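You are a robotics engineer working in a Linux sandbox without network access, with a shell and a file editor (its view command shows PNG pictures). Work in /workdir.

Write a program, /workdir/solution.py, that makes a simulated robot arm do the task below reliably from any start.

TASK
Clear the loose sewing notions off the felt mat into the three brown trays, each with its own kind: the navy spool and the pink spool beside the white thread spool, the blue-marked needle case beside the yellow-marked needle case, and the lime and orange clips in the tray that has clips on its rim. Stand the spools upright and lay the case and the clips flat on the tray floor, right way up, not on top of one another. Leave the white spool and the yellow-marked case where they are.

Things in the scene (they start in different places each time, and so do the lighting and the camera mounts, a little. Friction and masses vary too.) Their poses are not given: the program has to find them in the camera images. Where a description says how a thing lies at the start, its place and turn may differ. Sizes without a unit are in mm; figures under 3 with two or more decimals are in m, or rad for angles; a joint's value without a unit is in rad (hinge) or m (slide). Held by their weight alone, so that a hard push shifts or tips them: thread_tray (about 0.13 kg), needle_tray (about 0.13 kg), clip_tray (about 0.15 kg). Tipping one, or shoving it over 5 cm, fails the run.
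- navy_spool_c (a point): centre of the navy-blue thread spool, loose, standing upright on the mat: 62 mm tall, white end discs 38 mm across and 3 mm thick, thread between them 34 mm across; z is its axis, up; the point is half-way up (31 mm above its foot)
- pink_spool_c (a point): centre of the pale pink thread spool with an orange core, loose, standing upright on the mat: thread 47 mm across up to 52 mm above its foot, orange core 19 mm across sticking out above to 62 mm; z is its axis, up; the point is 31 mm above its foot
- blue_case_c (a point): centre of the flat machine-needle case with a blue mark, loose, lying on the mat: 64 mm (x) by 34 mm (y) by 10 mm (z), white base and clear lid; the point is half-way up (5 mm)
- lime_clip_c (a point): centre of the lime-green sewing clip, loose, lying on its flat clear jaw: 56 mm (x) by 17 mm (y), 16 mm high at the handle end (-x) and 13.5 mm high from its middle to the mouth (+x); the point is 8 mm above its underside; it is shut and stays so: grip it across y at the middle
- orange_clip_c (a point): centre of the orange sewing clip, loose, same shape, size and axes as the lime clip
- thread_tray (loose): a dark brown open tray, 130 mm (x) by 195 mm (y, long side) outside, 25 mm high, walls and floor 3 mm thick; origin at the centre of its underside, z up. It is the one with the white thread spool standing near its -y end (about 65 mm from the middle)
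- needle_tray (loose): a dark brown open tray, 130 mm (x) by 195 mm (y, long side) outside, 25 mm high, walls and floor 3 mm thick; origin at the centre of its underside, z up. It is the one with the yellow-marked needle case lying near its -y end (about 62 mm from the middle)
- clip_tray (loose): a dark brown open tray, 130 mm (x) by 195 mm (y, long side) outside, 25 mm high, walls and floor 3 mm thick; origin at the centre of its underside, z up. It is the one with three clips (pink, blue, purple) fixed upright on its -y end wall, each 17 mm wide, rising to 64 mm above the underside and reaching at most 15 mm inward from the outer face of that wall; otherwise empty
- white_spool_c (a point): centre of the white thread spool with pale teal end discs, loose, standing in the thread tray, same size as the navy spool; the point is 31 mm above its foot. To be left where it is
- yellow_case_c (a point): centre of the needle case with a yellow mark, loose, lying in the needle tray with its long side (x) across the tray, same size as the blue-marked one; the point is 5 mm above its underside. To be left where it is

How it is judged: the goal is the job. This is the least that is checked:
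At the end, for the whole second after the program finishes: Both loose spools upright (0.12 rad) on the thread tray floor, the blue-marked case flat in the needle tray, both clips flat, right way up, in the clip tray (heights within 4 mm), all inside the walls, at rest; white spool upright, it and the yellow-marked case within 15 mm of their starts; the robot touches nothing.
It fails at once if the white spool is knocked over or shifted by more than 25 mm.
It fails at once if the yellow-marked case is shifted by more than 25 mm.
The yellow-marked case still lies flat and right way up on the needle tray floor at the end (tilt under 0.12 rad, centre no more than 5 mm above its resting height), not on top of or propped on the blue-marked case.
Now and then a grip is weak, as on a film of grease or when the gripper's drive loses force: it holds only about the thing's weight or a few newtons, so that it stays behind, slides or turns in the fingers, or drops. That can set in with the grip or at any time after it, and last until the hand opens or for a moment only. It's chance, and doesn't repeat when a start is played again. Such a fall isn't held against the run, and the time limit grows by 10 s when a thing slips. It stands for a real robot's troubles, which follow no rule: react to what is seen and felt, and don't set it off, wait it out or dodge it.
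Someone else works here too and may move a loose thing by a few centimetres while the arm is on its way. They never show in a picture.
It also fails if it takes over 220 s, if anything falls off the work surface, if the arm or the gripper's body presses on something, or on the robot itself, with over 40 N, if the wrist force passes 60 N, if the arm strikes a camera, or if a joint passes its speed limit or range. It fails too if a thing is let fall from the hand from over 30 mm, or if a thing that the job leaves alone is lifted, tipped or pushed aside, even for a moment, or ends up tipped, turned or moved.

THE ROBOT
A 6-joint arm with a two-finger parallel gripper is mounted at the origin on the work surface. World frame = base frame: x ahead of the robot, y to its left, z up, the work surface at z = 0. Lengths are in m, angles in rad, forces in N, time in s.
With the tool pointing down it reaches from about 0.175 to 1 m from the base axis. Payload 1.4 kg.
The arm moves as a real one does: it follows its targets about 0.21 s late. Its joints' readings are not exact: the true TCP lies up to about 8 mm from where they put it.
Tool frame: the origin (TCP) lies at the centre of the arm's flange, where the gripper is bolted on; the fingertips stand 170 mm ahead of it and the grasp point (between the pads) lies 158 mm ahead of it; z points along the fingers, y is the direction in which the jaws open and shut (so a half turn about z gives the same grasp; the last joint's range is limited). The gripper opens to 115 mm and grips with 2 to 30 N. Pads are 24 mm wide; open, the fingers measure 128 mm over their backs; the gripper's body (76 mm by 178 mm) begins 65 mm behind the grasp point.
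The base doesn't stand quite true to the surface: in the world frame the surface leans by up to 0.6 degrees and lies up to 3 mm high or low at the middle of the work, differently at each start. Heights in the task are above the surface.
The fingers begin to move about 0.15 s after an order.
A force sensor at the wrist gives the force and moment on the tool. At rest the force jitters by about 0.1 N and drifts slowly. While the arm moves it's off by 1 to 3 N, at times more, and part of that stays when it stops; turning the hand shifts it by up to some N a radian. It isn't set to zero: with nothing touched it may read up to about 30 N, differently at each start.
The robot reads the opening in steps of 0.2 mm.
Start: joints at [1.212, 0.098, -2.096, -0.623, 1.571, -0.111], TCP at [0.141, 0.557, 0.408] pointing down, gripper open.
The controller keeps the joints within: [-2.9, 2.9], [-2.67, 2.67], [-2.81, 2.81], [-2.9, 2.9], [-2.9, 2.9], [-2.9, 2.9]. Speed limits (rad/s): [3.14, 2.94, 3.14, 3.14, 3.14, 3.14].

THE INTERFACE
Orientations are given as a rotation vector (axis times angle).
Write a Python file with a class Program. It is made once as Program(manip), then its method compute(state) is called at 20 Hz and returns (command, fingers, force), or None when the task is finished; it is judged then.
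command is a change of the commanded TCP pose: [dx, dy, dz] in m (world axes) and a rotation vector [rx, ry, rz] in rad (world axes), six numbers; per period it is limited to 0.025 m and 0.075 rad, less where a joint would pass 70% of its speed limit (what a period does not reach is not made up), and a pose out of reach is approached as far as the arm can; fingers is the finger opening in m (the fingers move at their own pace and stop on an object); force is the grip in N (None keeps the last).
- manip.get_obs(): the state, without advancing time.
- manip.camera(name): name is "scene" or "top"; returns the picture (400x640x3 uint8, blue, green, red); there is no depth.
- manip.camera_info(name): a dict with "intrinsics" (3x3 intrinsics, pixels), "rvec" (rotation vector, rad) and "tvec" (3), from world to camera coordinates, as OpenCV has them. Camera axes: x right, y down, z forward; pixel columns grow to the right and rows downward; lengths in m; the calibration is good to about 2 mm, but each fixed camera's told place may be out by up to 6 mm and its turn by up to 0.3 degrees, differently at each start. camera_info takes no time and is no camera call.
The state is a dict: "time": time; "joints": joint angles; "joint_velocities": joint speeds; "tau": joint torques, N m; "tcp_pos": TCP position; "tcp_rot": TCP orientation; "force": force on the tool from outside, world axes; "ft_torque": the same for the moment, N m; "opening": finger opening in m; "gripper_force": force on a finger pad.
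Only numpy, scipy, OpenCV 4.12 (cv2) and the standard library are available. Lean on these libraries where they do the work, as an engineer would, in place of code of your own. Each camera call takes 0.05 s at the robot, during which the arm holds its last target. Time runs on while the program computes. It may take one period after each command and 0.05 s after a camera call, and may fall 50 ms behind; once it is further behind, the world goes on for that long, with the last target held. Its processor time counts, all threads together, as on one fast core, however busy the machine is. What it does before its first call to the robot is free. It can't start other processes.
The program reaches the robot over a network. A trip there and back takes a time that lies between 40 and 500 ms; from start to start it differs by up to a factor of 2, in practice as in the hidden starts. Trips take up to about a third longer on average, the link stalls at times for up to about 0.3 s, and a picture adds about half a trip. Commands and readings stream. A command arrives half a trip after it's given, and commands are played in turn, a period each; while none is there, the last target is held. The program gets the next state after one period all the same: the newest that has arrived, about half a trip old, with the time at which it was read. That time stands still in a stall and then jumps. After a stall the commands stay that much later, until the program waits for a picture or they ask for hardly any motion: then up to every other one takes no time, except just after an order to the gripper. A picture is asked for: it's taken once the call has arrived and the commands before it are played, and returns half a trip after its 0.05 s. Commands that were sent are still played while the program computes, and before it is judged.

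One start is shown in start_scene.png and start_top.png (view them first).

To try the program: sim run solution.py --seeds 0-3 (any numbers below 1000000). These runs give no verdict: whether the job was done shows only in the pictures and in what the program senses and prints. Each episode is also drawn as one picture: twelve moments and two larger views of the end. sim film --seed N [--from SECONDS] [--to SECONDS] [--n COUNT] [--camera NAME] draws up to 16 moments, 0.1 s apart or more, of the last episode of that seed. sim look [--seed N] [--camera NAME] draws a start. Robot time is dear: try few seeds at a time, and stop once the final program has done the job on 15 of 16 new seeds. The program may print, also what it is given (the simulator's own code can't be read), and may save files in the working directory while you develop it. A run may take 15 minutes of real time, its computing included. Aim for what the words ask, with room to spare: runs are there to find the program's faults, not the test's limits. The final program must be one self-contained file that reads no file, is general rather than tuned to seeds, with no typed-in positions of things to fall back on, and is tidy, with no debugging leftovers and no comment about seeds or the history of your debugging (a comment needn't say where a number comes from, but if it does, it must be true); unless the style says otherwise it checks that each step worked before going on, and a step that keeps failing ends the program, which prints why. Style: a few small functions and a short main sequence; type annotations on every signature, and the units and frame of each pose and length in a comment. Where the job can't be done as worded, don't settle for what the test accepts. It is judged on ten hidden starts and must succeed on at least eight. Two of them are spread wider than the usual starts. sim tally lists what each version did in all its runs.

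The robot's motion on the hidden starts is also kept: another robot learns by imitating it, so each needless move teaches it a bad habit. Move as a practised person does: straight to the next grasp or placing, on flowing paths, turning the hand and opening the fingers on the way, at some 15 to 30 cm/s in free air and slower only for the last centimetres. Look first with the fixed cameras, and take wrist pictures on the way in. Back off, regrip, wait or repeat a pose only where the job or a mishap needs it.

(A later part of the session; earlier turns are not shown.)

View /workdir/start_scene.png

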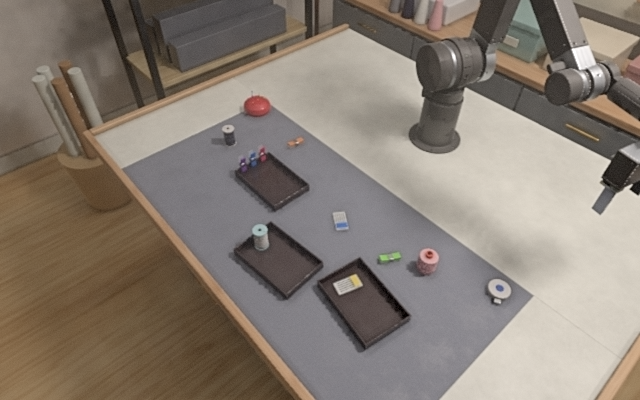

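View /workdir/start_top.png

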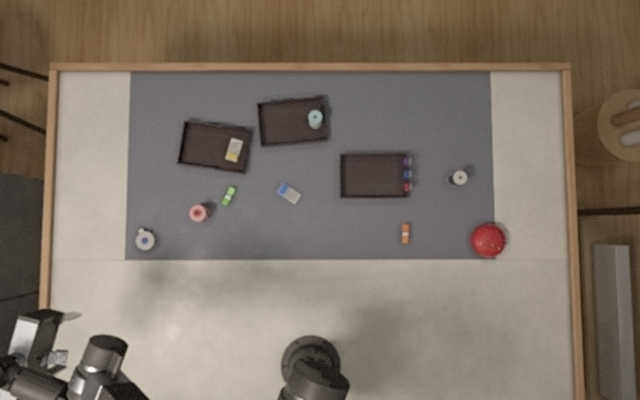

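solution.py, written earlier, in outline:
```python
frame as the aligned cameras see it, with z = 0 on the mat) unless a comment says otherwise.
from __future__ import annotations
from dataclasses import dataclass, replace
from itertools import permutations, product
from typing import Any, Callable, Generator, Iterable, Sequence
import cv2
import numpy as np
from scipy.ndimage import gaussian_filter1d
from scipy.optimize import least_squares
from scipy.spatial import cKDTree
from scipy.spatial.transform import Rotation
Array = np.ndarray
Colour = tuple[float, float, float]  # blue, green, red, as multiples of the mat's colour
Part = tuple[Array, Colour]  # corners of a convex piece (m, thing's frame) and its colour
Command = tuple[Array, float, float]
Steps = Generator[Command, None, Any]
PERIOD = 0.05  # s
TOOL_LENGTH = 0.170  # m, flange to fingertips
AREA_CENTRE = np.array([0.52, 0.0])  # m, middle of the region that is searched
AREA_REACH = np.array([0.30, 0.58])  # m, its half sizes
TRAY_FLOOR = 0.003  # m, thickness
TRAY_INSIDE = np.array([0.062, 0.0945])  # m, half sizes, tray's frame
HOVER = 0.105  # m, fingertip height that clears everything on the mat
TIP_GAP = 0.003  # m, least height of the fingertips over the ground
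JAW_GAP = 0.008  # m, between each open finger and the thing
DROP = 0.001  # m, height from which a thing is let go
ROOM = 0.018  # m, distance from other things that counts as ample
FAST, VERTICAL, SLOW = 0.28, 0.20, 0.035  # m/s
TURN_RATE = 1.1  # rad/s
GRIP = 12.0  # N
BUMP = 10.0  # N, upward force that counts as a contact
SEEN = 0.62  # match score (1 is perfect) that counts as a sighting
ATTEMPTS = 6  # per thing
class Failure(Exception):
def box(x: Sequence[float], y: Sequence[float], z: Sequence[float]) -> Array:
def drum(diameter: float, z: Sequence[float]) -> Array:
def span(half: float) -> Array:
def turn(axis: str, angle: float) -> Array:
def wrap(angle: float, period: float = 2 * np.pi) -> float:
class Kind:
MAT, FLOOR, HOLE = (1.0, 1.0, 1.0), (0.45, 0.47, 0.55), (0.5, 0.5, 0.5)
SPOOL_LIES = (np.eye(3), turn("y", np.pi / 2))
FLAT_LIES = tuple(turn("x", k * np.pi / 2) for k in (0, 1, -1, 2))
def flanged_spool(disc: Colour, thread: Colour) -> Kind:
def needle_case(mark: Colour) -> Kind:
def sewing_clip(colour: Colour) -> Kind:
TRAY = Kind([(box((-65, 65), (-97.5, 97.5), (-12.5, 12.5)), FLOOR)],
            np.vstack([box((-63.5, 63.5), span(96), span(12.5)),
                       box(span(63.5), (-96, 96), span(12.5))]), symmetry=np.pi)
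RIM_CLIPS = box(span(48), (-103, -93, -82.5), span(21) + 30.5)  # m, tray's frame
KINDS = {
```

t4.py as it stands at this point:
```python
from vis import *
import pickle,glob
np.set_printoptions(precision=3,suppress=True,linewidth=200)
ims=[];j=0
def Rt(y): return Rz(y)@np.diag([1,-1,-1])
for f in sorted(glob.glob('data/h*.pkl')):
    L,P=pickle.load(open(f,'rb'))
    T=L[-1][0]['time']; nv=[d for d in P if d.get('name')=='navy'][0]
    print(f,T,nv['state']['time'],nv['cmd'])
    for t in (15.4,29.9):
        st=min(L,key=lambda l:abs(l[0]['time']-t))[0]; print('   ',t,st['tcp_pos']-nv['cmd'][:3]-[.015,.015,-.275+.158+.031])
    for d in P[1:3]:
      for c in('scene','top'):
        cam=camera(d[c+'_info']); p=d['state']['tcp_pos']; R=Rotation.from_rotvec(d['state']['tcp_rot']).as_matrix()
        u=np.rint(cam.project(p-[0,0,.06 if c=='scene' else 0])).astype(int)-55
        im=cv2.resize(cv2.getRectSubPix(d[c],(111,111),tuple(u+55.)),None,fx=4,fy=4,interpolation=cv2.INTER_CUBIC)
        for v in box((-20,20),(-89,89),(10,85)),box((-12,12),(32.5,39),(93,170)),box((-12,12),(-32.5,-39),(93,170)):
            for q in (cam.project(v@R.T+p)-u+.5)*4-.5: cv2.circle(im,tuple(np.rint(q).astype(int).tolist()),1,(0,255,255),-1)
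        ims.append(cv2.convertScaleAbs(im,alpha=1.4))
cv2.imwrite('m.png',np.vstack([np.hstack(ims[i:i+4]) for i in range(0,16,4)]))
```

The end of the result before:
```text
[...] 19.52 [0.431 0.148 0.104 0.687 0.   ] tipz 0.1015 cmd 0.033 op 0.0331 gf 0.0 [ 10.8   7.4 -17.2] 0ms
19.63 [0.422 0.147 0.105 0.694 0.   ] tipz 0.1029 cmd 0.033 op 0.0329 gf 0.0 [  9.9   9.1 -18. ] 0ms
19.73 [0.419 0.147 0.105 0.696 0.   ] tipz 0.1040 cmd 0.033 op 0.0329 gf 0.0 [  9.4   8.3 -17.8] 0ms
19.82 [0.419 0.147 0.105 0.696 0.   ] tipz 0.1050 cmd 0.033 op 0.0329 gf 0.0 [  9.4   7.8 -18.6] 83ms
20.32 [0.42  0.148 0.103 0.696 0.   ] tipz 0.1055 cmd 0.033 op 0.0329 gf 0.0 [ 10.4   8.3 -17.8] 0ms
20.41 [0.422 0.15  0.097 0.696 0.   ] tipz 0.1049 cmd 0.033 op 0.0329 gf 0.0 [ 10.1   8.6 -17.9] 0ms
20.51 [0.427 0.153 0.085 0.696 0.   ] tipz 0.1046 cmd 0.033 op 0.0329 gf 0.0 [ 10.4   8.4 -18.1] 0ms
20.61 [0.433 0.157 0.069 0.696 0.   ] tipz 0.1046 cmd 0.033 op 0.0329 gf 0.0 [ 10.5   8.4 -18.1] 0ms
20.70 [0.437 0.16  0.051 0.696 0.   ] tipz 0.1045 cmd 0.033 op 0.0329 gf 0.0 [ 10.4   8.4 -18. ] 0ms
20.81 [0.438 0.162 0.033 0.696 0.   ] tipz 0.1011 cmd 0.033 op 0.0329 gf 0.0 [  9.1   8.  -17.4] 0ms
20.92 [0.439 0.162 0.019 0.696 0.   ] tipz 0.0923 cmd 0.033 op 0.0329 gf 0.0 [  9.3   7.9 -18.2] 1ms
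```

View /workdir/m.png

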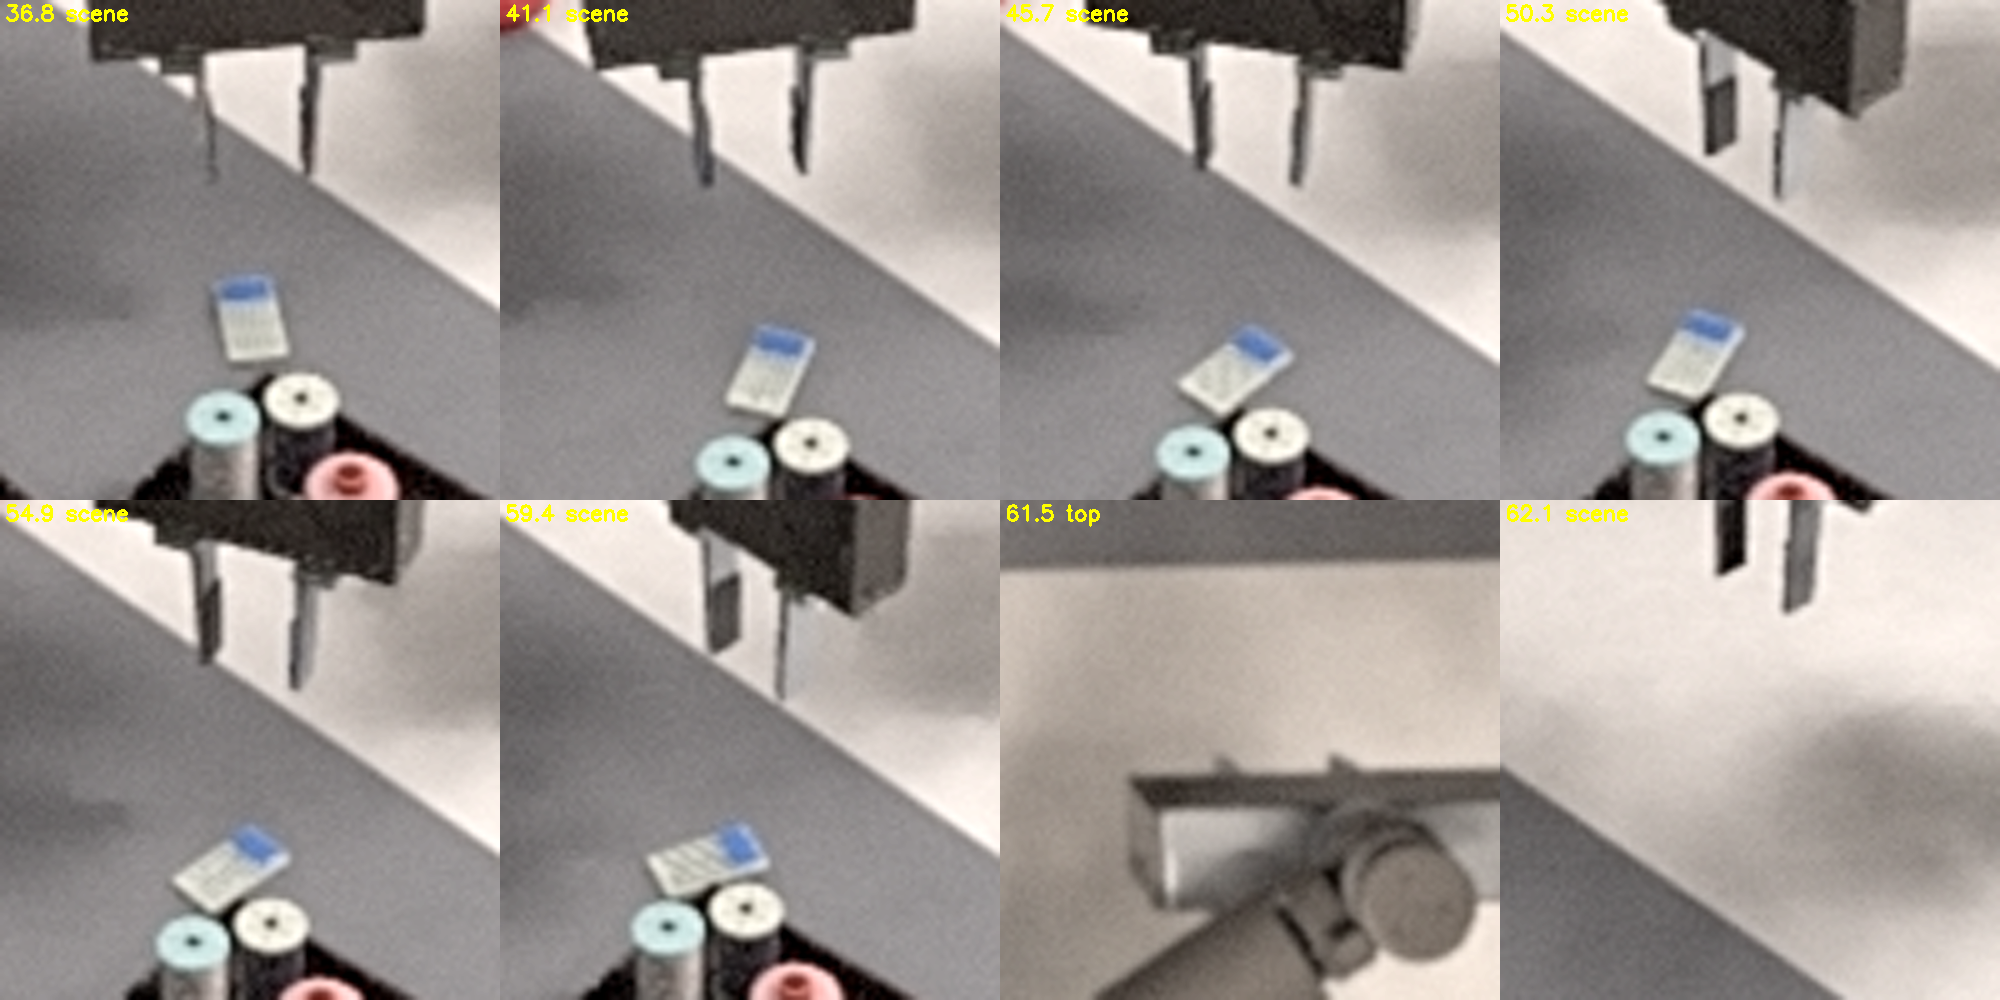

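```bash
cd /workdir; cat > t8.py <<'E'
import solution as S, pickle,glob,numpy as np,cv2
from solution import *
np.set_printoptions(precision=2,suppress=True,linewidth=200)
data=[]
for f in sorted(glob.glob('data/p0*.pkl')):
    d=pickle.load(open(f,'rb'))
    class M:
        def camera(s,n): return d[n][0]
        def camera_info(s,n): return d[n+'_info']
        def get_obs(s): return d['state']
    p=Program(M()); p.first_look()
    for c in('top','scene'):
        for n in HOME: data.append((f[-7:-4],c,p.cameras[c],d[c][1],p.things,n))
for f in sorted(glob.glob('data/h*.pkl')):
    L,P=pickle.load(open(f,'rb')); d={**P[0],'top':[P[0]['top']],'scene':[P[0]['scene']]}
    p=Program(M()); p.first_look()
    for q in P[1:]:
        n=[k for k in HOME if k.startswith(q['name'])][0]
        if n!='navy spool' or f[6:9] not in('219','500'): data.append((f[5:9],'hover',p.cameras['scene'],q['scene'],p.things,n))
L,P,ev=pickle.load(open('data/r16006.pkl','rb')); d=pickle.load(open('data/p001.pkl','rb')); p=Program(M()); p.first_look()
data.append(('s1','hover',p.cameras['scene'],[q for q in P if abs(q[0]-36.8)<.1][0][2],p.things,'blue case'))
def ev(tag):
    R={}
    for f,c,cam,pic,T,n in data:
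        v=View(cam,pic); t=T[n]
        good=refine(v,t,.005).score
        alt=[match(v,replace(t,lie=l,yaw=t.yaw+y),.05).score for l in range(1,len(t.kind.lies)) for y in (np.arange(16)*np.pi/8 if t.round else (0,np.pi))]
        flip=match(v,replace(t,yaw=t.yaw+np.pi),.05).score if n=='blue case' else 0
        R.setdefault((n,c),[]).append((good,good-max(alt),good-flip))
    print(tag)
    for k,v in sorted(R.items()): print('  ',k,'mean',np.mean(v,0),'min',np.min(v,0))
for sig,w in((3,1),(6,1),(10,1),(6,1.4)):
    def col(image):
        mix = np.array([np.array([0.4, 0.9, 0.7])*w, [0, -1.6, 1.6], [1.4, -0.7, -0.7]], np.float32)
        ch = blur(cv2.transform(np.log(image + 0.25), mix), 0.7); ch[..., 0] -= blur(ch[..., 0], sig); return ch
    S.colours=col; ev((sig,w))
E
python3 t8.py
```

```text
Traceback (most recent call last):
  File "/workdir/t8.py", line 11, in <module>
    p=Program(M()); p.first_look()
                    ~~~~~~~~~~~~^^
  File "/workdir/solution.py", line 647, in first_look
    things = survey(top)
  File "/workdir/solution.py", line 354, in survey
    raise Failure(f"cannot find the {name}")
solution.Failure: cannot find the blue case
```

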